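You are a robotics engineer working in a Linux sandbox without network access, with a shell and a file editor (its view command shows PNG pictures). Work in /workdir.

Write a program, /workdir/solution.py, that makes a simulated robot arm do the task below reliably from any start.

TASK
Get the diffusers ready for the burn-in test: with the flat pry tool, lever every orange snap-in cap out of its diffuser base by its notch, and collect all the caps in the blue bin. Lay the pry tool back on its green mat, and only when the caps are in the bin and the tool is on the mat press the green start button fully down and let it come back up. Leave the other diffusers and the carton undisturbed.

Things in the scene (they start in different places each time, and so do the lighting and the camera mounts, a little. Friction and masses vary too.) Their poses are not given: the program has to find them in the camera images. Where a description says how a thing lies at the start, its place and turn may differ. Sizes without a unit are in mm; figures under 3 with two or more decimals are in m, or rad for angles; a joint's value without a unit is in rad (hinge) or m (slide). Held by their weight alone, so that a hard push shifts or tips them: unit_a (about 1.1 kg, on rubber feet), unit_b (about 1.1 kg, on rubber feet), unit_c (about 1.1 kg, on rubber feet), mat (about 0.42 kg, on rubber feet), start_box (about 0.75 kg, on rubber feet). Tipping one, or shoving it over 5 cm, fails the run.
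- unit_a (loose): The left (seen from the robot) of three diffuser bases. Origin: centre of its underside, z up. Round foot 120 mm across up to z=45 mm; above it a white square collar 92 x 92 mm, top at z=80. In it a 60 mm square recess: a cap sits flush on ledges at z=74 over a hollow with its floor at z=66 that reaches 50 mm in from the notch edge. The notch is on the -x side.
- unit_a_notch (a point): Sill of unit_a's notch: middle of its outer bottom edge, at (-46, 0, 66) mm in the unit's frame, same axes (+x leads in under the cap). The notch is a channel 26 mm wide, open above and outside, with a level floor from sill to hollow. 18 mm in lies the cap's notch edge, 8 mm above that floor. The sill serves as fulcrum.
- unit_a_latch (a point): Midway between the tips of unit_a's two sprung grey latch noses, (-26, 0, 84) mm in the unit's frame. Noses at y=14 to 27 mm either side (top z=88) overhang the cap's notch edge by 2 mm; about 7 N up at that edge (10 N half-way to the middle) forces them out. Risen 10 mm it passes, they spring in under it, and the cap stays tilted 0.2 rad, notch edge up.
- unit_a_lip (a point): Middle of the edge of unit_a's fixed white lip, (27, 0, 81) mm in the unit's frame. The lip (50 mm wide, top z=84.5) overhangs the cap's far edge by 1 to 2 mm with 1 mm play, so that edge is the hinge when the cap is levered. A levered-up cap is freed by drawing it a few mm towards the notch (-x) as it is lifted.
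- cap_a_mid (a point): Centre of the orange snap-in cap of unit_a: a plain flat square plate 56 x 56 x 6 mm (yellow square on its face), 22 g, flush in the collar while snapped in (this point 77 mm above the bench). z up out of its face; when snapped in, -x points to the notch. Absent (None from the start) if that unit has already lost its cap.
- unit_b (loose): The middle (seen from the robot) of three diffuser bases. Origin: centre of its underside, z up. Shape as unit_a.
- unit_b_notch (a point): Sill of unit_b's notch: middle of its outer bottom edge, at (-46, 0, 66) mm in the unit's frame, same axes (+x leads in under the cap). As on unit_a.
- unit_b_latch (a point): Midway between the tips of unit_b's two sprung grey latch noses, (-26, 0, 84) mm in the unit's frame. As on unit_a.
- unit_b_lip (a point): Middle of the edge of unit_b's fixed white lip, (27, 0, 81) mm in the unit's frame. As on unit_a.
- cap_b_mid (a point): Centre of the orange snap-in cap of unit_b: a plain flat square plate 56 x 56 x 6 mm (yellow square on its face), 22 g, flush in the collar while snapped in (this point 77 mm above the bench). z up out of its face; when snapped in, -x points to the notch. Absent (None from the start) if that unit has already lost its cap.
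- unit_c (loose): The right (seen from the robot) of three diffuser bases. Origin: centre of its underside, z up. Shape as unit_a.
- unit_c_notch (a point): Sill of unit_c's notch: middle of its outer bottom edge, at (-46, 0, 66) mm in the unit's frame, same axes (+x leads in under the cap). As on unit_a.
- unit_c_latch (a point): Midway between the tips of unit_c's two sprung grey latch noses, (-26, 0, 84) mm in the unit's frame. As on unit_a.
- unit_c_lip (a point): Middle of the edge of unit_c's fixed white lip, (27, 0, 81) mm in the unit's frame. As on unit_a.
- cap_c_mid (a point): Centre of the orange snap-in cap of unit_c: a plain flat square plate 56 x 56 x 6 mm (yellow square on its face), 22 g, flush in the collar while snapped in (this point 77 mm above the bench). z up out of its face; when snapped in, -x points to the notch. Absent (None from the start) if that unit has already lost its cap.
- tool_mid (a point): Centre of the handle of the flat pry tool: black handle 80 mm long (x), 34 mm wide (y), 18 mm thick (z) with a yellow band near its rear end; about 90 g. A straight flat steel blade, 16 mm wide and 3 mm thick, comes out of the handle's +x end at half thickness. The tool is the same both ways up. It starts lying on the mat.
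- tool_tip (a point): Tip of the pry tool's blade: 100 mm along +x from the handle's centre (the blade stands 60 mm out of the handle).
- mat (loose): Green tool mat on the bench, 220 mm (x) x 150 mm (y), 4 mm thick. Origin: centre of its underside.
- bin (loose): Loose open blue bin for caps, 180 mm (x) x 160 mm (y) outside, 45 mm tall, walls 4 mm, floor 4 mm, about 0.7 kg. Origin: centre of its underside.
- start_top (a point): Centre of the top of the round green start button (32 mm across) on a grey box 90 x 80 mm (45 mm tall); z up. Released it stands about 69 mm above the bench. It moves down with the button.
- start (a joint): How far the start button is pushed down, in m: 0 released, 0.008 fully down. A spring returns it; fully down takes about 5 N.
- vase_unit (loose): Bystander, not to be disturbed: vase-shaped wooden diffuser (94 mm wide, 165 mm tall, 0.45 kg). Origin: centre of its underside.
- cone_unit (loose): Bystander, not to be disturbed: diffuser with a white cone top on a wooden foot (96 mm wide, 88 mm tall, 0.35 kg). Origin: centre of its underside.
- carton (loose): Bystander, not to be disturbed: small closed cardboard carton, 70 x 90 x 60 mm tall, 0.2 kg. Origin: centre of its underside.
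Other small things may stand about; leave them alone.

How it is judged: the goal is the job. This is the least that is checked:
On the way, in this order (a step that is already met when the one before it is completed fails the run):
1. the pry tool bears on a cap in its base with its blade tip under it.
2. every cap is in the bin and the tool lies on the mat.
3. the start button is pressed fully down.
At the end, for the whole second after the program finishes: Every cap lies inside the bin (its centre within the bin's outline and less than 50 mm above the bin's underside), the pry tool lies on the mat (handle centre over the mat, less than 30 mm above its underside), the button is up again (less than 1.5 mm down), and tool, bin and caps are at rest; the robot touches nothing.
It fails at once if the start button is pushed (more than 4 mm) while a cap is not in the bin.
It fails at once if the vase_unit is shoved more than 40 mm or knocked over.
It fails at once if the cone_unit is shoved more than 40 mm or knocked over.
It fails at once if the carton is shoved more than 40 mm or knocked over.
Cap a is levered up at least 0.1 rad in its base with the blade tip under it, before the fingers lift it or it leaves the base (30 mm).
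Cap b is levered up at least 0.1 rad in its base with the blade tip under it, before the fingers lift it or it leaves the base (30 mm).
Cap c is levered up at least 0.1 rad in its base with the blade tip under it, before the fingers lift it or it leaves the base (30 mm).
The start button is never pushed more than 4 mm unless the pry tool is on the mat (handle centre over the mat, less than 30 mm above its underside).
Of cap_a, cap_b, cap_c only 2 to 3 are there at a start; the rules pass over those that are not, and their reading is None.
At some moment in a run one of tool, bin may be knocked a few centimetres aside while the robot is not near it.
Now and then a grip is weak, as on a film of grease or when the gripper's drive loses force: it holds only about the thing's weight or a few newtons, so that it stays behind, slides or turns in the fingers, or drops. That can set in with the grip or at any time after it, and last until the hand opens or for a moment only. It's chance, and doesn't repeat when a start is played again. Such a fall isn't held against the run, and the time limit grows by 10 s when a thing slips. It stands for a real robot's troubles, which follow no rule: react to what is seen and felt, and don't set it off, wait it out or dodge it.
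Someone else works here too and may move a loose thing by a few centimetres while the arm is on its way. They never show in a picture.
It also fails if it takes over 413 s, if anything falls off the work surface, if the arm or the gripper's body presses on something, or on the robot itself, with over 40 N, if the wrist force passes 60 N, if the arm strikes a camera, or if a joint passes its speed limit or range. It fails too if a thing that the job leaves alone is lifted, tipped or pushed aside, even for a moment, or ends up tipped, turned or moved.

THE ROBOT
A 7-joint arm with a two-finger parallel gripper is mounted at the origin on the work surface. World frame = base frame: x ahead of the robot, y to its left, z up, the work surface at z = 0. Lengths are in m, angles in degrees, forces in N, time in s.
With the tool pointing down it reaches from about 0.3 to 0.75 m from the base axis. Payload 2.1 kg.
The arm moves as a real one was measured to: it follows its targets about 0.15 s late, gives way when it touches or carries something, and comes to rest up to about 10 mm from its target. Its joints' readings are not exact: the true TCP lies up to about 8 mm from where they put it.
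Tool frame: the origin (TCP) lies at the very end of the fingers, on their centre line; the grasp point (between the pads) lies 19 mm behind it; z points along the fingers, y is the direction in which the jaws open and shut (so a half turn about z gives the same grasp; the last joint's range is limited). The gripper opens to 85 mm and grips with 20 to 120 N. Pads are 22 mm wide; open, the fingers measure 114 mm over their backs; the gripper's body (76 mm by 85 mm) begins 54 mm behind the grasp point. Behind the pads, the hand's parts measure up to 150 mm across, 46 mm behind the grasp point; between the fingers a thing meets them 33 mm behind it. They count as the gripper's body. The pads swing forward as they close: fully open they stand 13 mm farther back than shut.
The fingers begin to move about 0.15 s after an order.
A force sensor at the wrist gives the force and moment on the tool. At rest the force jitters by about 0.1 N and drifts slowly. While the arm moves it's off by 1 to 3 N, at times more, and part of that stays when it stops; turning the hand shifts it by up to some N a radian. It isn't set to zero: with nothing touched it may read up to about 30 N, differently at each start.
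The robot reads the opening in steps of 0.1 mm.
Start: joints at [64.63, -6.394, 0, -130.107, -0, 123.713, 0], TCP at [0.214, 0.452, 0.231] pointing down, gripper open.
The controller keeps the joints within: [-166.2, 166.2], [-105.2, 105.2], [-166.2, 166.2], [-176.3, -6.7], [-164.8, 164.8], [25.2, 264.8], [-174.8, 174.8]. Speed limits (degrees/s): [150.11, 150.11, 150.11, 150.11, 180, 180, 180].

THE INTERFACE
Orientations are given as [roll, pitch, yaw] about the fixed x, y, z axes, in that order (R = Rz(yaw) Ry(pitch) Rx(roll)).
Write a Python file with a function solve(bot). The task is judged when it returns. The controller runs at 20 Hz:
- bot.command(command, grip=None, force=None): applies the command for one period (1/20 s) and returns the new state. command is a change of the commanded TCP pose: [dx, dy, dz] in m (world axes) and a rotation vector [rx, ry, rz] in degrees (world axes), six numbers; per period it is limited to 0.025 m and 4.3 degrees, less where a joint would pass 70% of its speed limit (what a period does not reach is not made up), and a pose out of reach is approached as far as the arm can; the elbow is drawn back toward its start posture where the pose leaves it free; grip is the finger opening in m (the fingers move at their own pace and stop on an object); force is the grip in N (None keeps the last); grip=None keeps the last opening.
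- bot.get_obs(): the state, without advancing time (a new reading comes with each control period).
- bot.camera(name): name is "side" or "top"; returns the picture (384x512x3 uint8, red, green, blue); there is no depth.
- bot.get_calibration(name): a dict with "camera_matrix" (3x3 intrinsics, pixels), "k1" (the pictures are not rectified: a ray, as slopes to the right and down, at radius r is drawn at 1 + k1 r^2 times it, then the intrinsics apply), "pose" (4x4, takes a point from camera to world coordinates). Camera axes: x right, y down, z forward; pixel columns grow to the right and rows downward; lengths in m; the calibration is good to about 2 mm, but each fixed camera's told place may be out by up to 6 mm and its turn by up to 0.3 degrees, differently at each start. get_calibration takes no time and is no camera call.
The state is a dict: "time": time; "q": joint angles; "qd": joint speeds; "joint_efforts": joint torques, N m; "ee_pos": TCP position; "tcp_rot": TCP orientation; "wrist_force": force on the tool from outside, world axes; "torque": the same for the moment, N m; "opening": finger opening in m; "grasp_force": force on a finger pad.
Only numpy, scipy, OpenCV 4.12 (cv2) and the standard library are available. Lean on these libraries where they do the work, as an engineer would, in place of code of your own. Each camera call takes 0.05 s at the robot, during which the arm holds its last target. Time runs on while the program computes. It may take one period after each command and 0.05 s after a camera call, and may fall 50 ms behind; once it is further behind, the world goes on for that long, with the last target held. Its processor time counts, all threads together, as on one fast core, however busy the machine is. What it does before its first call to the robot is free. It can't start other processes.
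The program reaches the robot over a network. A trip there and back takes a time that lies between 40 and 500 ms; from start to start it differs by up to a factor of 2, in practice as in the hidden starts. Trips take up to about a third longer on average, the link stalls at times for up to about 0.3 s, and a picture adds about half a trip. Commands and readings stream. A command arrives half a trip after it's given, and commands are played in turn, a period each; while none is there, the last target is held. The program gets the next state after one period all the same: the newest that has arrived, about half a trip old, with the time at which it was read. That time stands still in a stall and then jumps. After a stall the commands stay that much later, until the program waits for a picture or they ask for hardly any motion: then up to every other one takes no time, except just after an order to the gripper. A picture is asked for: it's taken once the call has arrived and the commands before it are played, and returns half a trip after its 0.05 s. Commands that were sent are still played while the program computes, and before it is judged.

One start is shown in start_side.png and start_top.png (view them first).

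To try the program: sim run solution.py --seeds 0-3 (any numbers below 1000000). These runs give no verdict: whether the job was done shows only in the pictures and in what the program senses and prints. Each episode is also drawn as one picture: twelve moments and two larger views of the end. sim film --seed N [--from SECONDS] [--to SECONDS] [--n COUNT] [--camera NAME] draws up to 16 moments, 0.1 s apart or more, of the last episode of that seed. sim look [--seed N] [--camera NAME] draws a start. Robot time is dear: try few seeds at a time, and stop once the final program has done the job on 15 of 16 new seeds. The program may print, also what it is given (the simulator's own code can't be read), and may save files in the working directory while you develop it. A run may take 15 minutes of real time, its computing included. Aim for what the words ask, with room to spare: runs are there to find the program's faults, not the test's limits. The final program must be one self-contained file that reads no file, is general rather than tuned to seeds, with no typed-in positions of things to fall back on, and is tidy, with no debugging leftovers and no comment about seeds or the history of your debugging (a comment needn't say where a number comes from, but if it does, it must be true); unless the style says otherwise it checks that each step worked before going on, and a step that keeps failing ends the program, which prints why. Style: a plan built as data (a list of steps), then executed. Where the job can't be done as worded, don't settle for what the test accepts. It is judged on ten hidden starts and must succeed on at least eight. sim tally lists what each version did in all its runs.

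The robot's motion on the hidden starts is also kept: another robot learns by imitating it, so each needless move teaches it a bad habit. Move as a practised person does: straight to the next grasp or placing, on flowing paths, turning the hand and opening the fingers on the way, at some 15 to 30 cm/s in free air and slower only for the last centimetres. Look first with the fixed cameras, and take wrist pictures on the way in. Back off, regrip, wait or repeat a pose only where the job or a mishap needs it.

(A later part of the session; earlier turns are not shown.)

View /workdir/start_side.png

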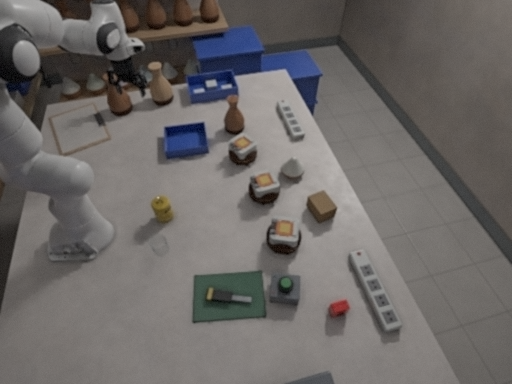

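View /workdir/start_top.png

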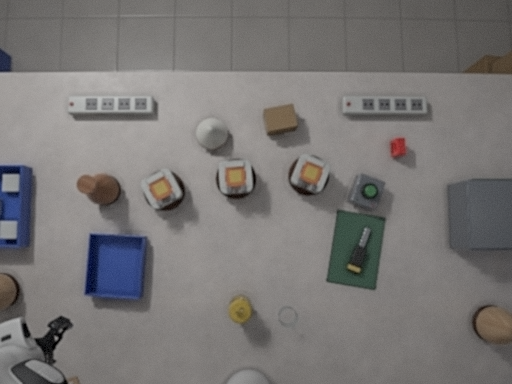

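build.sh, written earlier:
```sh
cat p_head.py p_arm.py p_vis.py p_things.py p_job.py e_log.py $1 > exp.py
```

```bash
cd /workdir && ls && cat build.sh && cat p_head.py p_arm.py p_job.py
```

```bash
cd /workdir && cat p_vis.py && cat e_log.py
```

```bash
cd /workdir && cat p_things.py
```

```text
build.sh
crops.py
data
e1.py
e2.py
e_base.py
e_log.py
e_walls.py
exp.py
grab.py
kin.py
lib.py
logs
looks
m0.png
m1.png
p_arm.py
p_arm2.py
p_head.py
p_job.py
p_things.py
p_vis.py
pics
plot.py
plot2.py
rep.py
start_side.png
start_top.png
t1.py
t10.py
t11.py
t12.py
t13.py
t14.py
t15.py
t16.py
t17.py
t18.py
t19.py
t2.py
t20.py
t21.py
t3.py
t4.py
t5.py
t6.py
t7.py
t8.py
t9.py
v.png
v0.py
v2.png
v3.png
vis.py
cat p_head.py p_arm.py p_vis.py p_things.py p_job.py e_log.py $1 > exp.py
import itertools
from collections import Counter, deque, namedtuple

import cv2
import numpy as np
from scipy.optimize import least_squares
from scipy.spatial.transform import Rotation, Slerp
from scipy.special import ndtr

cv2.setNumThreads(1)

UP = np.array([0.0, 0.0, 1.0])


def heading(yaw):
    return np.array([np.cos(yaw), np.sin(yaw), 0.0])


def wrap(angle, period=2 * np.pi):
    return (angle + period / 2) % period - period / 2


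class Pose:
    """A rigid transform: position p and rotation matrix R."""

    def __init__(self, p=(0, 0, 0), R=np.eye(3)):
        self.p, self.R = np.array(p, float), np.array(R, float)

    @staticmethod
    def of(p, yaw=0.0, rise=0.0):
        """The frame at p whose x axis heads along yaw and points up by the angle rise."""
        c, s, cr, sr = np.cos(yaw), np.sin(yaw), np.cos(rise), np.sin(rise)
        return Pose(p, [[c * cr, -s, -c * sr], [s * cr, c, -s * sr], [sr, 0, cr]])

    def __matmul__(self, other):
        return Pose(self(other.p), self.R @ other.R)

    def __call__(self, points):
        return np.asarray(points, float) @ self.R.T + self.p

    def inv(self):
        return Pose(-self.R.T @ self.p, self.R.T)

    def shifted(self, offset):
        return Pose(self.p + offset, self.R)

    @property
    def yaw(self):
        return np.arctan2(self.R[1, 0], self.R[0, 0])

    @property
    def rise(self):
        return np.arcsin(self.R[2, 0])


def box(x, y, z):
    """The corners of a box from its ranges in mm."""
    return np.array(list(itertools.product(x, y, z))) / 1000


def distance(a, b):
    """How far apart two poses are, seen from above."""
    return np.hypot(*(a.p - b.p)[:2])

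# ---------------------------------------------------------------- the arm

DT = 0.05
LINKS = [(0, 0.333, 0), (0, 0, -90), (0, 0.316, 90), (0.0825, 0, 90),
         (-0.0825, 0.384, -90), (0, 0, 90), (0.088, 0, 90)]  # modified Denavit-Hartenberg a, d, alpha
HAND_LENGTH = 0.2804
DEAD_BAND = np.radians([0.05, 0.22, 0.03, 0.12, 0.85, 1.25, 0.5])  # how far friction keeps each joint behind
ELBOW_PULL = 0.03 * np.array([0, 1, 1, 1, 1, 1, 0])  # the controller's pull to the start posture, per period
JOINT_STEP = 0.48 * DT * np.radians([150, 150, 150, 150, 180, 180, 180])  # well below the controller's cap
HAND_DOWN = Pose(R=np.diag([1.0, -1.0, -1.0]))
ALL_AXES, LEVEL_AXES, NO_AXES = np.array([[1, 1, 1], [1, 1, 0], [0, 0, 0]])


def link_frames(q):
    frames = [Pose()]
    for (a, d, alpha), angle in zip(LINKS, q):
        c, s = np.cos(np.radians(alpha)), np.sin(np.radians(alpha))
        frames.append(frames[-1] @ Pose([a, 0, 0], [[1, 0, 0], [0, c, -s], [0, s, c]]) @ Pose.of([0, 0, d], angle))
    return frames


def jacobian(q):
    frames = link_frames(q)[1:]
    axes = np.array([f.R[:, 2] for f in frames])
    levers = frames[-1]([0, 0, HAND_LENGTH]) - [f.p for f in frames]
    return np.vstack([np.cross(axes, levers).T, axes.T])


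def fingertips(opening):
    """Corners of the fingers' ends in the hand's frame: they swing back as the hand opens."""
    back = 0.93 * (57 - np.sqrt(57**2 - (500 * opening - 5)**2))
    return box((-11, 11), (-500 * opening, 500 * opening), (-back,))


def arm_outline(arm):
    """Capsules (end, end, radius) that cover the arm and the hand."""
    frames = [frame.shifted(-arm.offset) for frame in link_frames(np.radians(arm.state["q"]))]
    finger = 500 * arm.opening + 7
    capsules = [(0, (0, 0, 50), (0, 0, 330), 85), (2, (0, 0, -65), (0, 0, 65), 68),
                (2, (0, 0, 0), (0, -270, 0), 66), (3, (0, 0, -60), (82, 40, 0), 66),
                (4, (0, 0, -55), (0, 0, 55), 62), (4, (0, 0, 20), (-82, 90, 0), 64),
                (5, (0, 0, -290), (0, 10, -200), 60), (5, (0, 40, -200), (0, 85, -60), 46),
                (5, (0, 82, 0), (0, 20, 0), 54), (6, (0, 0, 10), (88, 0, 0), 48),
                (7, (0, 0, -40), (0, 0, 90), 48), (7, (32, 52, 80), (52, 32, 80), 31),
                (7, (0, 0, 110), (0, 0, 185), 42)]
    for side in (-1, 1):
        capsules += [(7, (0, side * 30, 190), (0, side * (0.2 * finger + 43), 215), 21),
                     (7, (0, side * (0.2 * finger + 38), 225), (0, side * finger, 268), 14)]
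    return [(*frames[i](np.array([a, b]) / 1000), r / 1000) for i, a, b, r in capsules]


def twist(a, b):
    """Shift and rotation vector from pose a to pose b, in world axes."""
    return np.r_[b.p - a.p, Rotation.from_matrix(b.R @ a.R.T).as_rotvec()]


def twisted(pose, change):
    return Pose(pose.p + change[:3], Rotation.from_rotvec(change[3:]).as_matrix() @ pose.R)


class Arm:
    """Streams smooth paths in the cameras' frame, making up for joint friction and for what error remains."""

    def __init__(self, bot):
        self.bot = bot
        self.state = bot.get_obs()
        self.start_q = self.q = np.radians(self.state["q"])  # q: where the joints are being sent
        self.inverse = np.linalg.pinv(jacobian(self.q))
        self.offset = np.zeros(3)  # the arm's reading of a place, less the cameras'
        self.goal = self.sent = self.pose
        self.goals = deque([self.goal] * 40, maxlen=40)
        self.forces = deque([self.state["wrist_force"]] * 14, maxlen=14)
        self.lag = 8  # periods from a command to the reading that shows its effect
        self.stale = 0  # periods without a new reading
        self.drive = np.zeros(7)  # the way each joint was last driven, -1 to 1
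        self.trim = np.zeros(3)
        self.point = np.zeros(3)  # the point in the hand's frame that the trim holds on course
        self.order, self.order_in = {}, 0

    @property
    def pose(self):
        turn = Rotation.from_euler("xyz", self.state["tcp_rot"], degrees=True)
        return Pose(self.state["ee_pos"] - self.offset, turn.as_matrix())

    @property
    def opening(self):
        return self.state["opening"]

    @property
    def creep(self):
        """The speed at which the arm's target runs on 5 mm before a touch is acted on."""
        return 0.005 / (self.lag * DT)

    def set_offset(self, offset):
        change, self.offset = self.offset - offset, np.array(offset)
        self.goal = self.goal.shifted(change)
        self.goals.extend([goal.shifted(change) for goal in self.goals])

    def grip(self, opening, force=None, after=0):
        """Order the fingers, along with the command that follows after so many periods."""
        self.order, self.order_in = dict(grip=opening, force=force), after

    def resting_force(self):
        return np.median(list(self.forces)[:8], axis=0)

    def feels(self, direction, newtons):
        """Whether a new force pushes the hand along direction; the faster the arm moves, the more it takes."""
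        recent = [goal.p for goal in self.goals][-self.lag - 10:-self.lag + 3]
        speed = np.linalg.norm(np.diff(recent, axis=0), axis=1).max() / DT
        return (self.forces[-1] - self.resting_force()) @ direction > newtons + 25 * speed

    def picture(self, name):
        rgb = self.bot.camera(name)
        self.state = self.bot.get_obs()
        self.goals.extend([self.goal] * self.lag)
        self.q = np.radians(self.state["q"])
        return rgb

    def catch_up(self):
        """At rest in free air: make up for any part of the commands that the controller could not follow."""
        error = twist(self.goal, self.pose)
        if np.linalg.norm(error[:3]) > 0.008 or np.linalg.norm(error[3:]) > 0.035:
            if DEBUG: print("CATCH UP", error)
            self.goal = twisted(self.goal, error)
            self.sent = twisted(self.sent, error)
            self.goals.extend([self.goal] * len(self.goals))

    def step(self, goal, trim):
        J = jacobian(self.q)
        self.inverse = np.linalg.pinv(J)
        pull = ELBOW_PULL * (self.start_q - self.q)
        dq = pull + self.inverse @ (twist(self.goal, goal) - J @ pull)
        self.q = self.q + dq
        self.drive = np.clip(self.drive + np.clip(dq / (0.3 * DEAD_BAND), -0.6, 0.6), -1, 1)

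        due = np.array([g(self.point) for g in list(self.goals)[-self.lag - 3:-self.lag + 2]])
        errors = due - self.pose(self.point)
        if np.linalg.norm(due[-1] - due[0]) > 0.07 * 4 * DT:
            self.trim *= 0.9
        elif not self.stale:
            error = errors[np.argmin(np.linalg.norm(errors, axis=1))]
            self.trim = np.clip(self.trim + 0.65 / self.lag * error * trim, -0.01, 0.01)

        change = twist(self.sent, twisted(goal, J @ (DEAD_BAND * self.drive)).shifted(self.offset + self.trim))
        change[:3] *= min(1, 0.024 / (np.linalg.norm(change[:3]) + 1e-12))
        change[3:] *= min(1, np.radians(4.2) / (np.linalg.norm(change[3:]) + 1e-12))
        state = self.bot.command(np.r_[change[:3], np.degrees(change[3:])], **(self.order if self.order_in == 0 else {}))
        self.order_in -= 1
        self.stale = self.stale + 1 if state["time"] == self.state["time"] else 0
        self.state, self.sent, self.goal = state, twisted(self.sent, change), goal
        self.goals.append(goal)
        self.forces.append(state["wrist_force"])

    def move(self, way, until=None, trim=ALL_AXES, blend=9):
        """Follow (pose, speed) waypoints with rounded corners; True if until() cut the move short."""
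        start, times, knots = self.goal, [0.0], [np.zeros(6)]
        for pose, speed in way:
            knot = twist(start, pose)
            shift, turn = np.linalg.norm((knot - knots[-1]).reshape(2, 3), axis=1)
            times.append(times[-1] + max(shift / speed, turn / min(1.0, 8 * speed), 1e-3))
            knots.append(knot)
        ticks = np.arange(2 - blend, times[-1] / DT + blend) * DT
        window = np.hanning(blend + 2)[1:-1]
        path = [np.convolve(np.interp(ticks, times, k), window / window.sum(), "valid") for k in np.transpose(knots)]
        path = np.column_stack([np.zeros(6), path])
        tick, pace, last = 0.0, 1.0, path.shape[1] - 1

        def at(t):
            return twisted(start, np.array([np.interp(t, np.arange(last + 1), k) for k in path]))

        while tick < last:
            joint_steps = abs(self.inverse @ twist(self.goal, at(tick + 1)))
            pace = np.clip(1 / (joint_steps / JOINT_STEP + 1e-9).max(), 0.1, min(1, pace + 0.1))
            tick += pace
            goal = at(tick)
            if until and np.linalg.norm(goal.p - self.goal.p) < 0.03 * DT:
                self.hold(8, lambda: self.stale < 2, trim)  # don't feel onward while the link stalls
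            self.step(goal, trim)
            if until and until():
                return True
        return False

    def hold(self, periods, until=None, trim=ALL_AXES):
        """Keep the goal for at most so many periods; True if until() ended the wait."""
        for _ in range(periods):
            if until and until():
                return True
            self.step(self.goal, trim)
        return bool(until and until())

# ---------------------------------------------------------------- the job

TRAVEL, NEAR = 0.27, 0.11  # speeds in free air and close to things
CLEAR, TALL = 0.104, 0.19  # heights that clear the diffuser bases, and the vase
TOOL_FORCE, CAP_FORCE = 120, 40
TOOL_OPENING, CAP_OPENING = 0.062, 0.074
HAND_TILT = np.radians(10)  # the hand leans back so that the top camera sees what lies before it
SILL_X, SILL_Z = -0.046, 0.066
BLADE_DEPTH, LEVER_ANGLE = 0.044, np.radians(22)
LEVERED_TILT = 0.2
BIN_SPOTS = [(0.033, 0.004), (-0.033, 0.004), (0.0, 0.010)]  # along the bin, and the height of what lies there
SNAPPED, LEVERED, LOOSE, LOST, BINNED = "snapped", "levered", "loose", "lost", "binned"


class Mishap(Exception):
    """A step did not work; what is known of the scene has been updated."""


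class Cap:
    def __init__(self, name, pose, flat_view):
        self.name, self.state, self.freed = name, SNAPPED, False
        self.pose = pose  # where it was last seen
        self.seat = pose  # where it lies when snapped in
        self.flat_view = flat_view  # a side view of it lying there, if there is one

    @property
    def base(self):
        return Pose.of(self.seat.p * [1, 1, 0], self.seat.yaw)


def within(pose, rectangle, size, margin=0.0):
    return bool((abs(rectangle.inv()(pose.p)[:2]) < np.divide(size, 2) - margin).all())


def azimuth(pose):
    return np.arctan2(pose.p[1], pose.p[0])


def hand_at(point, yaw, tilt=0.0):
    return Pose.of(point, yaw, tilt) @ HAND_DOWN


def resting(hand, corners, z):
    """The hand's pose at the height where the lowest of these corners (in its frame) is at z."""
    return hand.shifted(UP * (z - hand(corners)[:, 2].min()))


class Job:
    """What is known of the scene, and the steps that change it."""

    def __init__(self, bot):
        self.arm = Arm(bot)
        self.home = self.arm.goal
        self.cameras = {name: Camera(bot.get_calibration(name)) for name in ("top", "side")}
        self.caps, self.tall_things = [], []
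        self.tool = self.mat = self.bin = self.button = None
        self.tool_lost = False
        self.hold = None  # the hand's pose in the frame of the tool, while it holds it
        self.misses = 0  # failed tries at levering with this hold
        self.regrip = False  # the tool must be laid down and taken afresh
        self.way_out = []  # how to leave the present place; the next move begins with it
        self.offsets = []  # (place, horizontal offset between arm and cameras measured there)
        self.failures = 0  # of the step in hand

    def binned(self):
        return sum(cap.state == BINNED for cap in self.caps)

    def tool_on_mat(self):
        return not self.hold and not self.tool_lost and within(self.tool, self.mat, MAT_SIZE, 0.015) \
            and self.tool.p[2] < 0.022

    # ---- looking

    def look(self, *names, in_contact=False):
        """Pictures from the named cameras, once the arm has come to rest."""
        self.arm.hold(2, trim=NO_AXES)
        images = [self.arm.picture(name) for name in names]
        if not in_contact:
            self.arm.catch_up()
        return [Picture(rgb, self.cameras[name], self.cameras[name].past(self.arm)) for name, rgb in zip(names, images)]

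    def look_at(self, points):
        """A picture from the camera that shows these points better."""
        share = {name: camera.sample(camera.past(self.arm), points).mean() for name, camera in self.cameras.items()}
        sharpness = min(0.9, 1 / np.linalg.norm(points.mean(0) - self.cameras["side"].pose.p))
        return self.look("top" if share["top"] >= sharpness * share["side"] else "side")[0]
< truncated lines 396-676 >
...ld_tool(top, side)
        askew = self.arm.opening > 0.0335 or abs(self.hold.rise - HAND_TILT) > 0.17 or abs(self.hold.p[0]) > 0.022
        if not seen or askew or self.grip_failed() or self.misses >= 2:
            self.regrip = True
            raise Mishap("the pry tool is not held well")
        seat = follow_seated_cap(top, cap.seat) or follow_seated_cap(side, cap.seat)
        if seat is None:
            cap.state, self.regrip = LOST, True
            raise Mishap(f"{cap.name} is not where it was")
        moved, cap.pose, cap.seat = distance(seat, cap.seat), seat, seat
        if moved > 0.005:
            cap.flat_view = side
        self.arm.point = self.hold.inv()(BLADE_TIP.p)
        return [(self.tip_at(cap, *stand_off), 0.15)] * bool(moved > 0.012)

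    def insert_blade(self, cap, lead):
        """Lower the tip onto the floor of the notch and slide it in under the cap; returns the floor's height."""
        arm, inward = self.arm, cap.base.R[:, 0]

        def tip():
            return cap.base.inv()(arm.pose(arm.point))

        way = [(-0.057, 0.088, 0.13), (-0.043, 0.072, 0.045), (-0.038, 0.066, 1.4 * arm.creep), (-0.037, 0.053, arm.creep)]
        touched = arm.move(lead + [(self.tip_at(cap, x, z, -2), speed) for x, z, speed in way],
                           lambda: arm.feels(UP, 1.3) or arm.feels(-inward, 2.5) or self.grip_failed(), LEVEL_AXES)
        x, _, floor = tip()
        if DEBUG: print("  tip", tip() * 1000)
        if not touched or self.grip_failed() or x < SILL_X or abs(floor - SILL_Z) > 0.0075:
            self.withdraw(cap, [(arm.goal.shifted(0.01 * (UP - inward)), 0.05)], "the blade missed the notch")

        unloaded, depth = arm.resting_force(), SILL_X + BLADE_DEPTH

        def blocked():
            return (unloaded - arm.forces[-1]) @ inward > 6 or self.grip_failed()

        slide = [(self.tip_at(cap, -0.034, floor - 0.003, -2), 0.04), (self.tip_at(cap, depth, floor - 0.002, -1), 0.04)]
        if not arm.move(slide, blocked, LEVEL_AXES, blend=7):
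            arm.hold(arm.lag, lambda: blocked() or tip()[0] > depth - 0.014, LEVEL_AXES)
        if blocked() or tip()[0] < depth - 0.014:
            self.withdraw(cap, [(self.tip_at(cap, -0.052, floor + 0.002, -1), 0.06)], "the blade did not slide in")
        return floor

    def press_handle(self, cap, floor):
        """Press the handle down, with the sill as the fulcrum, and see that the cap has come up."""
        arm, unloaded = self.arm, self.arm.resting_force()
        sill = 0.6 * floor + 0.4 * SILL_Z

        def on_sill(angle, press):
            """press: how far below the sill the blade is sent, so that the yielding arm bears on it."""
            x, z = SILL_X + BLADE_DEPTH * np.cos(angle), sill - press + BLADE_DEPTH * np.sin(angle)
            return self.tip_at(cap, x, z, np.degrees(angle))

        tilt = 0.0
        for swing in ([(0, 0.002), (0.33, 0.005), (0.67, 0.008), (1, 0.007)], [(1.2, 0.007)]):
            if arm.move([(on_sill(share * LEVER_ANGLE, press), 0.035) for share, press in swing],
                        lambda: np.linalg.norm(arm.forces[-1] - unloaded) > 28 or self.grip_failed(), NO_AXES, blend=7):
                break
            arm.hold(2, trim=NO_AXES)
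            tilt = cap_tilt(cap.flat_view, self.look("side", in_contact=True)[0], cap.seat)
            if tilt is None or tilt > 0.18 or self.grip_failed():
                break
        angle = (arm.goal @ self.hold.inv()).rise
        way_out = [(on_sill(0.75 * angle, -0.002), 0.07), (self.tip_at(cap, -0.018, floor + 0.005, 5), 0.07),
                   (self.tip_at(cap, -0.052, floor + 0.004, 0), 0.08)]
        failed = self.grip_failed() if tilt is None else tilt < (0.18 if self.grip_failed() else 0.13)
        self.withdraw(cap, way_out, "the cap did not come up" if failed else None)

    def lay_tool(self):
        arm = self.arm
        tilt = np.clip(np.arctan2(self.hold.R[2, 0], self.hold.R[0, 0]), -0.5, 0.7)
        load = self.hold.inv()(TOOL_BODY)
        place = Pose.of(self.mat([-0.022, 0, 0.009]), self.mat.yaw)
        pose = resting(hand_at((place @ self.hold).p, place.yaw, tilt), np.vstack([load, fingertips(0.032)]), MAT_TOP)
        self.go_down(self.route(pose.shifted(UP * 0.04), load), pose, 0.004, 0.004, self.tool_dropped)
        self.check_tool_held()
        if distance(arm.goal, pose) > 0.03:
            self.back_up(0.05)
            raise Mishap("the pry tool met something on the way")
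        if arm.pose.p[2] > pose.p[2] + 0.008:  # it has turned in the fingers and landed on one end: press it flat
            unloaded = arm.resting_force()
            arm.move([(pose.shifted(UP * 0.002), 0.04)], lambda: arm.forces[-1][2] - unloaded[2] > 20)
        arm.grip(TOOL_OPENING)
        arm.move([(arm.goal.shifted(UP * 0.003), 0.03)], trim=NO_AXES, blend=3)
        self.tool, self.hold, self.regrip, arm.point = place, None, False, np.zeros(3)
        self.back_up(0.04)

    # ---- the caps

    def pick_levered_cap(self, cap):
        """Pinch the raised half of a cap, and plan to draw it from under the lip."""
        arm = self.arm
        self.travel(Pose.of(cap.pose.p * [1, 1, 0], cap.seat.yaw) @ hand_at([-0.11, 0, 0.13], 0, HAND_TILT))
        top, = self.look("top")
        self.follow_bin(top)
        self.follow_tool(top)
        seen = follow_seated_cap(top, cap.pose) or follow_seated_cap(self.look("side")[0], cap.pose)
        if seen is None and self.failures < 2 or seen and self.failures and distance(seen, cap.pose) > 0.02:
            raise Mishap(f"{cap.name} is not where it was")
        cap.pose = seen or cap.pose
        if distance(cap.pose, cap.seat) > 0.015 and not self.failures:
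            cap.seat, cap.flat_view = hinged(cap.pose, -LEVERED_TILT), None
        hand = hand_at(cap.pose([-0.012, 0, 0]), cap.pose.yaw)
        pose = resting(hand, fingertips(0.056), max(CAP_TOP + 0.0015, cap.pose.p[2] - 0.008))
        if self.go_down([(pose.shifted(UP * 0.035), 0.17)], pose, 0.001, 0) and arm.pose.p[2] > pose.p[2] + 0.006:
            self.back_up(0.04)
            raise Mishap(f"the fingers did not come down beside {cap.name}")
        arm.grip(0, CAP_FORCE)
        arm.hold(6, trim=NO_AXES)
        outward = -heading(cap.pose.yaw)
        self.way_out = [(pose.shifted(0.007 * outward + 0.003 * UP), 0.025),
                        (pose.shifted(0.012 * outward + 0.02 * UP), 0.07)]

    def pick_loose_cap(self, cap):
        """Pinch a cap that has fallen, from the sides where the fingers have most room."""
        leaning = abs(cap.pose.rise) > 0.25
        yaws = [wrap(cap.pose.yaw + turn - azimuth(cap.pose), np.pi) + azimuth(cap.pose)
                for turn in ((0,) if leaning else (0, np.pi / 2))]
        things = [(other.seat.p, 0.06) for other in self.caps] + [(self.button.p, 0.06)]
        things += [(place, 0.047) for place in self.tall_things] + [(corner, 0) for corner in self.tool(TOOL_BODY)]
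        things += [(point, 0) for point in self.bin(grid(range(-90, 91, 20), range(-80, 81, 20), 0))]

        def room(yaw):
            fingers = Pose.of(cap.pose.p, yaw)(grid((0,), (-50, 50), 0))[:, :2]
            return min(np.linalg.norm(fingers - place[:2], axis=1).min() - radius for place, radius in things)

        yaws.sort(key=room, reverse=True)
        hand = hand_at(cap.pose.p, yaws[self.failures // 2 % len(yaws)])
        self.travel(hand.shifted(UP * 0.06))
        if cap.pose.p[2] < 0.016 and not leaning:
            surface = MAT_TOP if within(cap.pose, self.mat, MAT_SIZE) else 0.0
            error = self.feel_surface([], hand, CAP_OPENING, surface) or 0.0
            pose = resting(hand, fingertips(0.056), surface + error - 0.0005)
        else:
            pose = resting(hand, fingertips(0.056), max(cap.pose.p[2] - 0.012, 0.002))
            error = self.arm.pose.p[2] - pose.p[2] if self.go_down([], pose, 0.012, 0) else 0.0
            pose = pose.shifted(UP * error)
        held = error < 0.012 and self.pinch(0.055, CAP_FORCE, pose)
        self.back_up(0.03)
        if not held:
            self.arm.grip(CAP_OPENING)
            self.arm.hold(4)
            raise Mishap(f"the fingers did not get hold of {cap.name}")

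    def collect(self, cap):
        arm = self.arm
        arm.grip(CAP_OPENING, after=12)
        seated, cap.state = cap.state == LEVERED, LOST
        (self.pick_levered_cap if seated else self.pick_loose_cap)(cap)
        hold = Pose.of(cap.pose.p, arm.goal.yaw, cap.pose.rise * np.cos(cap.pose.yaw - arm.goal.yaw)).inv() @ arm.goal
        load = np.vstack([hold.inv()(CAP_BODY), fingertips(0.056)])

        def dropped():
            return arm.opening < 0.045

        def check_held():
            if not dropped():
                return
            place = arm.pose @ hold.inv()
            if seated and not self.failures and distance(place, cap.pose) < 0.03:  # it stayed behind
                cap.state = LEVERED
            else:
                cap.pose = place
            raise Mishap(f"{cap.name} slipped out of the fingers")

        def in_bin():
            along, z = BIN_SPOTS[self.binned()]
            yaw = wrap(self.bin.yaw - azimuth(self.bin), np.pi) + azimuth(self.bin)
            hand = hand_at(self.bin([along, 0, 0]), yaw, np.clip(hold.rise, -0.3, 0.3))
            return resting(hand.shifted(-hand.R @ hold.inv().p), load, z + 0.003)

        self.travel(resting(in_bin(), load, CLEAR), load, dropped)
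        check_held()
        view = self.look_at(self.bin(grid(range(-90, 91, 30), range(-80, 81, 40), 0)))
        self.follow_bin(view)
        pose = in_bin()
        stopped = arm.move([(resting(pose, load, BIN_TOP + 0.02), 0.15), (pose.shifted(UP * 0.008), 0.08), (pose, 0.04)],
                           lambda: arm.feels(UP, 3))
        if stopped and arm.pose.p[2] > pose.p[2] + 0.02:  # on the rim: the bin has moved since the picture
            arm.move([(resting(pose, load, CLEAR), NEAR)])
            self.follow_bin(self.look_at(self.bin(CAP_BODY)))
            arm.move([(resting(in_bin(), load, BIN_TOP + 0.02), NEAR), (in_bin(), 0.05)], lambda: arm.feels(UP, 3))
        self.back_up(0.05)
        check_held()
        arm.grip(0.068)
        arm.hold(4, trim=NO_AXES)
        cap.state = BINNED

    # ---- the button

    def confirm_ready(self):
        """From before the button, see that no cap lies about and that the tool is on the mat; find the button."""
        top, = self.look("top")
        self.follow_bin(top)
        strays = self.stray_caps(top)
        if strays:
            self.caps[-1].state, self.caps[-1].pose = LOST, strays[0]
            raise Mishap("a cap lies outside the bin")
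        button = find_button(top) if top.shows(self.button(CAP_FACE[0])) else None
        unsure = not self.follow_tool(top) and distance(self.tool, self.cameras["side"].pose) < 0.6
        if unsure or button is None:
            side, = self.look("side")
            button = button or find_button(side)
            if unsure:
                self.follow_tool(side)
        if not self.tool_on_mat():
            raise Mishap("the pry tool is not on the mat")
        if button and distance(button, self.button) < 0.12:
            self.button = button
        elif not self.failures:
            raise Mishap("the start button is not in view")

    def press_button(self):
        arm, yaw = self.arm, azimuth(self.button)
        arm.grip(0, CAP_FORCE, after=18)
        self.travel(hand_at(self.button.p - 0.085 * heading(yaw) + 0.055 * UP, yaw, HAND_TILT))
        self.confirm_ready()

        # Push until the force is well past the spring's, noting height and force on the way down and up.
        pose, trace = hand_at(self.button.p, yaw), []

        def note():
            trace.append((arm.pose.p[2], arm.forces[-1][2]))

        def unloaded():
            return np.median([force for z, force in trace if z > BUTTON_TOP + 0.003][-6:])

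        def pressed():
            note()
            return trace[-1][1] - unloaded() > 8.5

        way = [(pose.shifted(UP * 0.03), 0.15), (pose.shifted(UP * 0.01), NEAR), (pose.shifted(-UP * 0.028), 2 * arm.creep)]
        firm = arm.move(way, pressed, LEVEL_AXES) or arm.hold(arm.lag, pressed, NO_AXES)
        zero, turn = unloaded(), len(trace)
        arm.move([(pose, 0.04), (pose.shifted(UP * 0.06), NEAR)], note, NO_AXES)
        arm.hold(arm.lag - 4, note)
        z, force = np.transpose(trace)
        stroke = (z - z.min()) * (force > zero + 1) * (z < z.min() + 0.012)  # where the spring was felt
        if DEBUG: print('button', z.min(), stroke[:turn].max(), stroke[turn:].max(), force.max() - zero)
        if not firm or stroke[:turn].max() < 0.005:
            raise Mishap("the start button did not go fully down")
        if stroke[turn:].max() < 0.002:
            raise Mishap("the start button did not follow the fingers back up")


# ---------------------------------------------------------------- the plan

Step = namedtuple("Step", "name action arguments", defaults=[()])
MOST_FAILURES, TIME_LIMIT = 6, 390


def make_plan(job):
    """The steps that remain, from what is known of the scene; where something must be found first, only those."""
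    if not job.caps:
        return [Step("survey the bench", job.survey)]
    take, lay = Step("take the pry tool", job.take_tool), Step("lay the pry tool on the mat", job.lay_tool)
    if job.regrip:
        return [lay]
    searches = [Step(f"find {cap.name}", job.search_cap, (cap,)) for cap in job.caps if cap.state == LOST]
    searches += [Step("find the pry tool", job.search_tool)] * job.tool_lost
    if searches:
        return searches

    caps = sorted(job.caps, key=lambda cap: distance(cap.seat, job.mat))
    steps = [Step(f"lever {cap.name}", job.lever, (cap,)) for cap in caps if cap.state == SNAPPED]
    if steps or not job.tool_on_mat():
        steps = [take] * (job.hold is None) + steps + [lay]
    steps += [Step(f"put {cap.name} in the bin", job.collect, (cap,)) for cap in caps if cap.state != BINNED]
    return steps + [Step("press the start button", job.press_button)]


def solve(bot):
    job, failures = Job(bot), Counter()
    plan = make_plan(job)
    while job.arm.state["time"] < TIME_LIMIT:
        step = plan.pop(0)
        job.failures = failures[step.name]
        try:
            step.action(*step.arguments)
        except Mishap as mishap:
            failures[step.name] += 1
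            print(f"{job.arm.state['time']:.1f} s: could not {step.name}: {mishap}")
            if failures[step.name] >= MOST_FAILURES:
                print(f"Giving up: failed {MOST_FAILURES} times to {step.name}.")
                return
            plan = []
        else:
            if step.action == job.press_button:
                print(f"Done after {job.arm.state['time']:.1f} s.")
                return
        if not plan or job.regrip or not (job.hold or job.tool_on_mat()):
            plan = make_plan(job)
    print("Giving up: out of time.")
```

```text
# ---------------------------------------------------------------- pictures

Blob = namedtuple("Blob", "pose length width pixels")
BLUR = np.array([0.8, 1.8])  # pixels, of brightness and of colour
BRIGHTNESS_AND_COLOUR = np.array([[0.3, 0.59, 0.11], [1.4, -1.18, -0.22], [-0.4, -0.79, 1.19]]).T


class Camera:
    def __init__(self, calibration):
        self.focal, self.centre = np.diag(calibration["camera_matrix"])[:2], calibration["camera_matrix"][:2, 2]
        self.k1 = calibration["k1"]
        self.pose = Pose(calibration["pose"][:3, 3], calibration["pose"][:3, :3])
        self.backdrop = None  # its picture of the bench before the arm came in

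    def project(self, points):
        local = (points - self.pose.p) @ self.pose.R
        slopes = local[..., :2] / local[..., 2:]
        return slopes * (1 + self.k1 * (slopes**2).sum(-1, keepdims=True)) * self.focal + self.centre

    def on_plane(self, pixels, z):
        drawn = slopes = (pixels - self.centre) / self.focal
        for _ in range(4):
            slopes = drawn / (1 + self.k1 * (slopes**2).sum(-1, keepdims=True))
        rays = np.concatenate([slopes, np.ones_like(slopes[..., :1])], -1) @ self.pose.R.T
        return self.pose.p + rays * (z - self.pose.p[2]) / rays[..., 2:]

    def past(self, arm):
        """An image that is 1 where the camera sees past the arm and 0 where it does not."""
        seen = np.ones((384, 512), np.float32)
        for a, b, radius in arm_outline(arm):
            ends = np.linspace(a, b, 8)
            for centre, depth in zip(self.project(ends), (ends - self.pose.p) @ self.pose.R[:, 2]):
                cv2.circle(seen, np.rint(centre).astype(int), round(radius * self.focal[0] / depth), 0, -1)
        return seen

    def sample(self, image, points):
        """The image's values where the given world points appear."""
        uv = self.project(points).astype(np.float32)
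        values = cv2.remap(image, uv.reshape(-1, uv.shape[-2], 2), None, cv2.INTER_LINEAR)
        return values.reshape(points.shape[:-1] + image.shape[2:])


class Picture:
    """A picture balanced so that the bench is (1, 1, 1), with its colour contrasts and what the arm leaves in view."""

    def __init__(self, rgb, camera, seen):
        self.camera, self.sample, self.seen = camera, camera.sample, seen
        bench = np.array([(r * np.cos(a), r * np.sin(a), 0) for r in np.linspace(0.3, 0.7, 20)
                          for a in np.linspace(-0.8, 0.8, 30)])
        white = np.median(self.sample(rgb, bench)[self.sample(self.seen, bench) > 0.5], axis=0)
        self.rgb = rgb.astype(np.float32) / white.astype(np.float32)
        r, g, b = cv2.split(cv2.GaussianBlur(self.rgb, (0, 0), 0.7))
        self.grey, self.warm, self.red = (r + g + b) / 3, r - b, r - g
        self.yellow, self.green, self.blue = np.minimum(r, g) - b, g - np.maximum(r, b), b - np.maximum(r, g)

    def shows(self, corners):
        """Whether the arm leaves the body with these corners in view."""
        return self.sample(self.seen, np.vstack([corners, (corners + corners.mean(0)) / 2])).mean() > 0.9

    def blobs(self, mask, z, least=8):
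        """The mask's patches within the arm's reach, measured as rectangles at height z."""
        _, labels, stats, _ = cv2.connectedComponentsWithStats((mask * self.seen).astype(np.uint8))
        found = []
        for label, (x, y, w, h, area) in enumerate(stats):
            if label == 0 or area < least:
                continue
            pixels = np.argwhere(labels[y:y + h, x:x + w] == label)[:, ::-1] + (x, y)
            points = self.camera.on_plane(pixels, z)[:, :2]
            centre, size, angle = cv2.minAreaRect((1000 * points).astype(np.float32))
            pose = Pose.of([centre[0] / 1000, centre[1] / 1000, z], np.radians(angle + 90 * (size[0] < size[1])))
            if 0.15 < np.hypot(*pose.p[:2]) < 0.85 and pose.p[0] > 0.1:
                found.append(Blob(pose, max(size) / 1000, min(size) / 1000, (pixels[:, 1], pixels[:, 0])))
        return found

    def pixels_on(self, corners):
        """The pixels (column, row) in view within the outline of the given points."""
        mask = np.zeros(self.seen.shape, np.uint8)
        cv2.fillConvexPoly(mask, cv2.convexHull(np.rint(self.camera.project(corners)).astype(np.int32)), 1)
        return np.argwhere(mask * self.seen)[:, ::-1]

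    def cover(self, corners, pixels):
        """How much of each pixel the convex body with these corners covers, in brightness and in colour."""
        uv = self.camera.project(corners)
        hull = uv[cv2.convexHull(uv.astype(np.float32), returnPoints=False).ravel()]
        edges = np.roll(hull, -1, axis=0) - hull
        normals = edges[:, ::-1] * [-1, 1] / (np.linalg.norm(edges, axis=1, keepdims=True) + 1e-9)
        depth = pixels @ normals.T - (hull * normals).sum(1)
        return ndtr(depth / BLUR[:, None, None]).prod(-1)


def nudged(pose, change):
    """The pose shifted along its heading, to its left and up, then turned and raised at the nose."""
    flat = Pose.of(pose.p, pose.yaw)
    return Pose.of(flat(change[:3]), pose.yaw + change[3], pose.rise + change[4])


class Match:
    """Compares a model, drawn as convex parts (front first) whose colours are free, with a region of the pictures.

    backdrop: the cameras' first pictures show what is behind the parts."""

    def __init__(self, views, parts, region, backdrop=False):
        self.parts, self.data = parts, []
        for view in views:
            pixels = view.pixels_on(region)
            if len(pixels) > 30:
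                index = pixels[:, 1], pixels[:, 0]
                behind = [np.ones(len(pixels)), *(pixels - pixels.mean(0)).T / 20]
                behind += list(view.camera.backdrop[index].T) if backdrop else []
                self.data.append((view, pixels, view.rgb[index] @ BRIGHTNESS_AND_COLOUR, behind))

    def residuals(self, pose):
        out = [[]]
        for view, pixels, values, behind in self.data:
            rest, layers = np.ones((2, len(pixels))), []
            for part in self.parts:
                layers.append(rest * view.cover(pose(part), pixels))
                rest = rest - layers[-1]
            layers += [rest * pattern for pattern in behind]
            for basis, channels in zip(np.stack(layers, -1), (values[:, :1], values[:, 1:])):
                colours = np.linalg.solve(basis.T @ basis + 1e-3 * np.eye(len(layers)), basis.T @ channels)
                out.append((basis @ colours - channels).ravel())
        return np.concatenate(out)

    def quality(self, pose):
        """The share of the pictures' variation that the model explains at this pose."""
        variation = sum(values.var(0).sum() * len(values) for _, _, values, _ in self.data)
        return 1 - (self.residuals(pose)**2).sum() / variation if self.data else 0.0

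    def refine(self, guess, spread):
        """The best pose near guess; spread says how far x, y, z, yaw and rise may be out, 0 to hold one fixed."""
        axes = np.diag(spread)[np.nonzero(spread)]
        best = least_squares(lambda x: np.r_[0.2 * (x - 1), self.residuals(nudged(guess, (x - 1) @ axes))],
                             np.ones(len(axes)), diff_step=0.01, xtol=3e-3, ftol=1e-3, max_nfev=12)
        return nudged(guess, (best.x - 1) @ axes)


def fit_model(views, parts, window, guess, spread, backdrop=False):
    """The best pose of a model near guess, and its quality."""
    match = Match(views, parts, guess(window), backdrop)
    pose = match.refine(guess, spread)
    return pose, match.quality(pose)



import pickle, os, time as _t
DEBUG=True
LOG=dict(log=[],pics=[],marks=[])
np.set_printoptions(precision=4,suppress=True,linewidth=200)
def fmt(p): return 'None' if p is None else '(%.1f %.1f %.1f | %.1f %.1f)'%(*p.p*1000,np.degrees(p.yaw),np.degrees(p.rise))
def mark(m): LOG['marks'].append((len(LOG['log']),m))
def _wrap(cls,name,after=None,before=None):
    f=getattr(cls,name)
    def g(self,*a,**k):
        if before: before(self,*a,**k)
        r=f(self,*a,**k)
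        if after: after(self,r,*a,**k)
        return r
    setattr(cls,name,g)
_wrap(Arm,'step',lambda s,r,goal,trim:LOG['log'].append((s.state,goal.p+s.offset,goal.R,s.trim.copy(),s.offset.copy())))
_wrap(Arm,'picture',lambda s,r,c:LOG['pics'].append((LOG['marks'][-1][1],c,r,s.state,len(LOG['log']),s.offset.copy())))
_wrap(Arm,'move',before=lambda s,*a,**k:LOG.setdefault('moves',[]).append(len(LOG['log'])))
for n in 'survey search_tool search_cap take_tool lever lay_tool collect press_button'.split():
    _wrap(Job,n,before=lambda s,*a,n=n:(mark(n),print('-- %.1f'%s.arm.state['time'],n,len(LOG['log']))))
def _surv(s,r):
    print('lag',s.arm.lag,[fmt(c.pose) for c in s.caps],'tool',fmt(s.tool),'btn',fmt(s.button),'mat',fmt(s.mat),'bin',fmt(s.bin),np.array(s.tall_things).round(2).tolist())
    LOG['aligned']={c:(k.pose.p,k.pose.R) for c,k in s.cameras.items()}
_wrap(Job,'survey',_surv)
_wrap(Job,'take_tool',lambda s,r:print('  hold',fmt(s.hold),'off',s.arm.offset*1000))
_wrap(Job,'search_tool',lambda s,r:print('  tool',fmt(s.tool)))
_wrap(Job,'search_cap',lambda s,r,c:print('  cap',c.state,fmt(c.pose)))
_wrap(Job,'see_held_tool',lambda s,r,*v:print('  hold',fmt(s.hold),'off',s.arm.offset*1000))
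_ct=cap_tilt
def cap_tilt(*a):
    r=_ct(*a);print('  tilt',r);return r
_solve=solve
def solve(bot):
    try: _solve(bot)
    finally:
        LOG['cal']={c:bot.get_calibration(c) for c in('top','side')}
        f='logs/r_%d.pkl'%(int(LOG['pics'][0][2].sum())%100000);pickle.dump(LOG,open(f,'wb'));print(f)
def feel_walls(*a): pass
```

```text
# ---------------------------------------------------------------- finding things

CAP_TOP, BUTTON_TOP, MAT_TOP, BIN_TOP = 0.080, 0.069, 0.004, 0.045
MAT_SIZE, BIN_SIZE = (0.22, 0.15), (0.18, 0.16)

# A cap's frame lies at the centre of its face, the tool's at the centre of its handle.
CAP_BODY = box((-28, 28), (-28, 28), (-6, 0))
CAP_FACE = [box((-18, 18), (-18, 18), (0,)), box((-28, 27), (-28, 28), (0,))]  # yellow square, orange border
LATCHES = box((-48, -28), (-28, 28), (0,))
CAP_WINDOW = box((-38, 38), (-38, 38), (0,))
HANDLE, BLADE = box((-40, 40), (-17, 17), (-9, 9)), box((40, 100), (-8, 8), (-1.5, 1.5))
TOOL_BODY = np.vstack([HANDLE, BLADE])
TOOL_PARTS = [box((-36, -25), (-17.5, 17.5), (9.5,)), box((-36, -25), (-17.5, 17.5), (-9, 9.5)),
              box((-40, 40), (-17, 17), (9,)), HANDLE, BLADE]  # band and handle shine on top, unlike their sides
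PLAIN_TOOL = [TOOL_PARTS[1], HANDLE, BLADE]
BLADE_TIP = Pose([0.1, 0, -0.0015])  # the lower edge of the tip
TOOL_WINDOW = np.vstack([box((-52, 52), (-27, 27), (-9, 12)), box((110,), (-18, 18), (0,))])
BAND = np.array([-0.031, 0, 0.006])


def grid(xs, ys, z):
    return box(xs, ys, (z,))


def find_caps(view, z):
    """Poses of the faces of the caps in view, were they at height z; their turn is known to a quarter turn."""
    caps = []
    rim = np.array([p for p in grid(range(-40, 41, 10), range(-40, 41, 10), 0) if abs(p).max() > 0.035])
    for level in (0.24, 0.17, 0.31):
        for blob in view.blobs(view.warm > level, z, least=40):
            if not (0.036 < blob.width and 0.046 < blob.length < 0.072):
                continue
            warm, red = np.percentile(view.warm[blob.pixels], 75), np.percentile(view.red[blob.pixels], 90)
            apart = np.percentile(view.sample(view.warm, blob.pose(rim)), 80) < 0.33 * warm
            if apart and warm > 0.25 and 0.36 < red / warm < 0.8 \
                    and all(distance(blob.pose, cap) > 0.04 for cap in caps):
                caps.append(blob.pose)
    return caps


def fit_seated_cap(view, guess):
    """Refine the place and turn of a cap in its base."""
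    return fit_model([view], CAP_FACE + [LATCHES], CAP_WINDOW, guess, (0.01, 0.01, 0, 0.2, 0))


def follow_seated_cap(view, last):
    """The pose of a cap in its base, which may have been moved since it was last seen; None if it does not show."""
    pose, quality = fit_seated_cap(view, last)
    if quality > 0.8 and distance(pose, last) < 0.006:
        return pose
    cap = min(find_caps(view, last.p[2]), key=lambda c: distance(c, last), default=None)
    if cap is None or distance(cap, last) > 0.09:
        return None
    pose, quality = fit_seated_cap(view, Pose.of(cap.p, last.yaw + wrap(cap.yaw - last.yaw, np.pi / 2), last.rise))
    return pose if quality > 0.65 else None


def hinged(cap, angle):
    """The cap levered up about its far edge."""
    return cap @ Pose.of([0.028, 0, -0.006], 0, -angle) @ Pose([-0.028, 0, 0.006])


def cap_tilt(before, after, cap):
    """How far a cap has been levered up, from the rise of its yellow square between two side views; None if hidden."""
    window, centres = cap(box((-28, 28), (-28, 28), (0, 10))), []
    for view in (before, after):
        if view is None or view.sample(view.seen, window).mean() < 0.7:
            return None
        pixels = view.pixels_on(window)
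        yellow = (view.yellow - 0.5 * view.red)[pixels[:, 1], pixels[:, 0]]
        if yellow.max() < 0.06:
            return None
        centres.append(np.average(pixels, axis=0, weights=np.maximum(yellow - 0.5 * yellow.max(), 0)))
    moves = after.camera.project(cap(0.001 * np.eye(3)[[0, 2]])) - after.camera.project(cap.p)
    _, rise = np.linalg.solve(moves.T, centres[1] - centres[0])
    return rise / 28


def fit_loose_cap(views, guess):
    """The pose of a cap that lies anywhere, flat or leaning, found from two views."""
    def warmth(pose):
        return sum(view.sample(view.warm, pose(grid((-18, 0, 18), (-18, 0, 18), 0))).sum() for view in views)

    top = views[0].camera
    heights = np.arange(0.006, 0.1, 0.003)[:, None]
    centre = max(top.on_plane(np.tile(top.project(guess.p), (len(heights), 1)), heights),
                 key=lambda p: warmth(Pose(p, guess.R)) - p[2])
    fits = [fit_model(views, CAP_FACE + [CAP_BODY], CAP_WINDOW, Pose.of(centre, guess.yaw + turn),
                      (0.01, 0.01, 0.01, 0.2, 0.4)) for turn in (0, np.pi / 2)]
    return max(fits, key=lambda fit: fit[1])[0]


def facing_notch(view, cap):
    """The cap's pose turned so that -x points to the side with the dark latches."""
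    turns = [Pose.of(cap.p, cap.yaw + k * np.pi / 2) for k in range(4)]
    turns = [t for t in turns if t.R[:, 0] @ t.p > -0.1]
    latches = grid((-38, -35, -32), range(-24, 25, 4), 4)
    return min(turns, key=lambda t: view.sample(view.grey, t(latches)).mean())


def find_button(view):
    discs = [b for b in view.blobs(view.green > 0.05, BUTTON_TOP, least=20)
             if 0.022 < b.width and b.length < 0.06 and view.green[b.pixels].max() > 0.09]
    if not discs:
        return None
    disc = max(discs, key=lambda b: view.green[b.pixels].max())
    weights = np.maximum(view.green[disc.pixels] - 0.5 * view.green[disc.pixels].max(), 0)
    return Pose(view.camera.on_plane(np.average(disc.pixels, axis=1, weights=weights)[::-1], BUTTON_TOP))


def tool_likeness(views, positions, rotations):
    """For each pose, how well a yellow band, a black handle and a grey blade stand out from what is beside them."""
    score = 0
    for view in views:
        image = np.dstack([view.grey, 3 * view.red, view.yellow / (view.grey + 0.2), np.ones_like(view.grey)])
        image *= view.seen[..., None]

        def strip(xs, ys, z):
            """Mean brightness, redness and yellowness along a strip, and whether it is in view."""
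            sums = view.sample(image, positions[:, None] + (rotations @ grid(xs, ys, z).T).transpose(0, 2, 1)).mean(1)
            return sums[:, :3] / (sums[:, 3:] + 1e-6), sums[:, 3] > 0.2

        def ridge(xs, inner, outer, z):
            middle, seen = strip(xs, inner, z)
            contrasts = [np.linalg.norm((strip(xs, (y,), 0)[0] - middle)[:, :2], axis=1) for y in (-outer, outer)]
            return middle, (np.minimum(np.minimum(*contrasts), 0.4) - abs(middle[:, 1])) * seen, seen

        band, band_seen = strip((-31,), (-10, 0, 10), 8)
        handle, handle_ridge, handle_seen = ridge((-12, 4, 22, 34), (-9, 0, 9), 30, 5)
        blade, blade_ridge, blade_seen = ridge((50, 64, 78, 92), (0,), 20, 0)
        score = score + 2 * np.minimum(band[:, 2], 0.2) * band_seen + handle_ridge + blade_ridge \
            + 0.8 * (0.7 - handle[:, 0]) * handle_seen - np.maximum(0.5 - blade[:, 0], 0) * blade_seen
    return score / len(views)


def find_held_tool(top, side, expected):
    """The pose of the tool in the fingers, where it may have slid or turned; None if it does not show.

    The top view gives its place. The side view, if given, says whether it has turned in the fingers."""
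    shifts = grid(range(-30, 31, 5), range(-16, 17, 4), 0) @ Pose.of(UP, expected.yaw).R.T
    scores = tool_likeness([top], expected.p + shifts, np.tile(expected.R, (len(shifts), 1, 1)))
    guess = expected.shifted(shifts[np.argmax(scores - 4 * np.linalg.norm(shifts, axis=1))])
    level, quality = fit_model([top], PLAIN_TOOL, TOOL_WINDOW, guess, (0.01, 0.01, 0, 0, 0), backdrop=True)
    if DEBUG: print('held top %.2f'%quality,fmt(expected.inv()@level))
    if side is None:
        return level if quality > 0.6 else None

    match = Match([side], TOOL_PARTS, level(TOOL_WINDOW), backdrop=True)
    unturned, turned = match.refine(level, (0.003, 0, 0.002, 0, 0)), match.refine(level, (0.003, 0, 0.003, 0, 0.1))
    if match.quality(turned) < 0.88:
        poses = [nudged(level, (0, 0, 0, 0, turn)) for turn in np.arange(-1.4, 0.6, 0.1)]
        match = Match([side], TOOL_PARTS, np.vstack([pose(TOOL_WINDOW) for pose in poses[::3]]), backdrop=True)
        turned = match.refine(max(poses, key=match.quality), (0.01, 0, 0.006, 0, 0.1))
    if DEBUG: print('     side %.3f %.3f'%(match.quality(unturned),match.quality(turned)),*[fmt(BLADE_TIP.inv()@level.inv()@p@BLADE_TIP) for p in (unturned,turned)])
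    if abs(turned.rise - level.rise) < 0.06 or 1 - match.quality(turned) > 0.75 * (1 - match.quality(unturned)):
        return level
    return fit_model([top], PLAIN_TOOL, TOOL_WINDOW, turned, (0.005, 0.005, 0, 0, 0), backdrop=True)[0]


def find_tool(views, lying_flat=True, last=None):
    """The tool's pose, or None. Unless it is taken to lie flat, two views are needed.

    last: where it lay a moment ago, if that is known."""
    heights, rises = ([0.02], [0]) if lying_flat else (np.arange(0.018, 0.11, 0.012), np.arange(-0.75, 0.8, 0.15))
    yaws = last.yaw + np.arange(-8, 9) * 0.08 if last else np.arange(0, 2 * np.pi, 0.08)
    rotations = np.array([Pose.of(UP, yaw, rise).R for yaw in yaws for rise in rises])
    best, best_score = None, 0.3
    for view in views:
        for blob in view.blobs((view.yellow > 0.1 * (view.grey + 0.2)) & (view.red < 0.7 * view.yellow), 0.02, 5):
            on_cap = np.median(view.sample(view.red, blob.pose(grid((-22, 22), (-8, 8), 0)))) > 0.1
            if blob.length > 0.075 or blob.width > 0.033 or on_cap or last and distance(blob.pose, last) > 0.15:
                continue
            for z in heights:
                band = view.camera.on_plane(np.mean(blob.pixels, axis=1)[::-1], z)
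                if any(v.sample(v.seen, band[None]) > 0.5 and v.sample(v.yellow, band[None]) < 0.04 for v in views):
                    continue
                positions = band - rotations @ BAND
                scores = tool_likeness(views, positions, rotations)
                scores[positions[:, 2] + 0.1 * rotations[:, 2, 0] < -0.01] = 0
                if scores.max() > best_score:
                    best, best_score = Pose(positions[scores.argmax()], rotations[scores.argmax()]), scores.max()
    if best is None:
        return None
    free = 0 if lying_flat else 1
    pose, quality = fit_model(views, TOOL_PARTS, TOOL_WINDOW, best, (0.01, 0.01, 0.01 * free, 0.2, 0.2 * free))
    if DEBUG: print('tool',best_score,quality)
    return pose if quality > (0.6 if lying_flat else 0.45) else None


def fit_rectangle(view, inside, guess, size):
    """Follow a coloured box on the bench that may be partly hidden and may have moved by some centimetres.

    guess is the pose of its top; inside marks the pixels of its colour."""
    step, half, reach = 0.004, 38, 26
    ticks = np.arange(-half - reach, half + reach + 1) * step * 1000
    plan = view.sample((2 * inside.astype(np.float32) - 1) * view.seen, guess(grid(ticks, ticks, 0)))
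    plan = plan.reshape(len(ticks), len(ticks))
    corners = box((-500 * size[0], 500 * size[0]), (-500 * size[1], 500 * size[1]), (0, -1000 * guess.p[2]))
    moved = np.hypot(*np.mgrid[-reach:reach + 1, -reach:reach + 1])
    options = []
    for turn in np.arange(-6, 7) * 0.07:
        outline = view.camera.on_plane(view.camera.project(nudged(guess, (0, 0, 0, turn, 0))(corners)), guess.p[2])
        cells = np.rint(guess.inv()(outline)[:, 1::-1] / step + half).astype(np.int32)
        shape = cv2.fillConvexPoly(np.zeros((2 * half + 1,) * 2, np.float32), cv2.convexHull(cells), 1)
        score = cv2.matchTemplate(plan, shape, cv2.TM_CCORR) - 3 * moved - 40 * abs(turn)
        row, column = np.unravel_index(score.argmax(), score.shape)
        options.append((score.max(), (row - reach) * step, (column - reach) * step, turn))
    score, x, y, turn = max(options)
    return nudged(guess, (x, y, 0, turn, 0)) if score > 170 else guess


def find_rectangle(view, inside, size, z):
    blobs = view.blobs(cv2.morphologyEx(inside.astype(np.uint8), cv2.MORPH_CLOSE, np.ones((3, 3))), z, least=600)
    blobs = [b for b in blobs if 0.8 * size[1] < b.width < 1.3 * size[1] and 0.8 * size[0] < b.length < 1.25 * size[0]]
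    if not blobs:
        return None
    pose = min(blobs, key=lambda b: abs(b.length - size[0]) + abs(b.width - size[1])).pose
    return fit_rectangle(view, inside, Pose.of(pose.p, wrap(pose.yaw, np.pi)), size)


def mat_pixels(view):
    return (view.red < -0.045) & (view.green > 0.01)


def bin_pixels(view):
    return view.blue > 0.12


def find_tall_things(view, caps):
    """Where the vase and other brown or yellow bystanders stand."""
    mask = (view.warm > 0.1) & (view.red > 0.03)
    room = cv2.distanceTransform(mask.astype(np.uint8), cv2.DIST_L2, 3)
    places = []
    for blob in view.blobs(room > 7, 0.04):
        widest = np.array(blob.pixels)[::-1, room[blob.pixels].argmax()]
        place = Pose(view.camera.on_plane(widest, 0.04))
        if all(distance(place, cap) > 0.06 for cap in caps):
            places.append(place.p[:2])
    return places


def align_cameras(cameras, sightings):
    """Correct the cameras' told poses, as little as needed, so that they agree on points of known height.

    sightings: for each point, where each camera puts it."""
    told = [camera.pose for camera in cameras]
    sightings = np.array(sightings).transpose(1, 0, 2)
    pixels = [camera.project(points) for camera, points in zip(cameras, sightings)]

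    def residuals(x):
        for camera, pose, change in zip(cameras, told, x.reshape(2, 6)):
            camera.pose = twisted(pose, change * np.repeat([0.003, 0.0025], 3))
        a, b = (camera.on_plane(uv, sightings[0, :, 2:]) for camera, uv in zip(cameras, pixels))
        return np.r_[x, (a - b)[:, :2].ravel() / 0.0008]

    residuals(least_squares(residuals, np.zeros(12), loss="soft_l1", f_scale=2, max_nfev=8).x)
```

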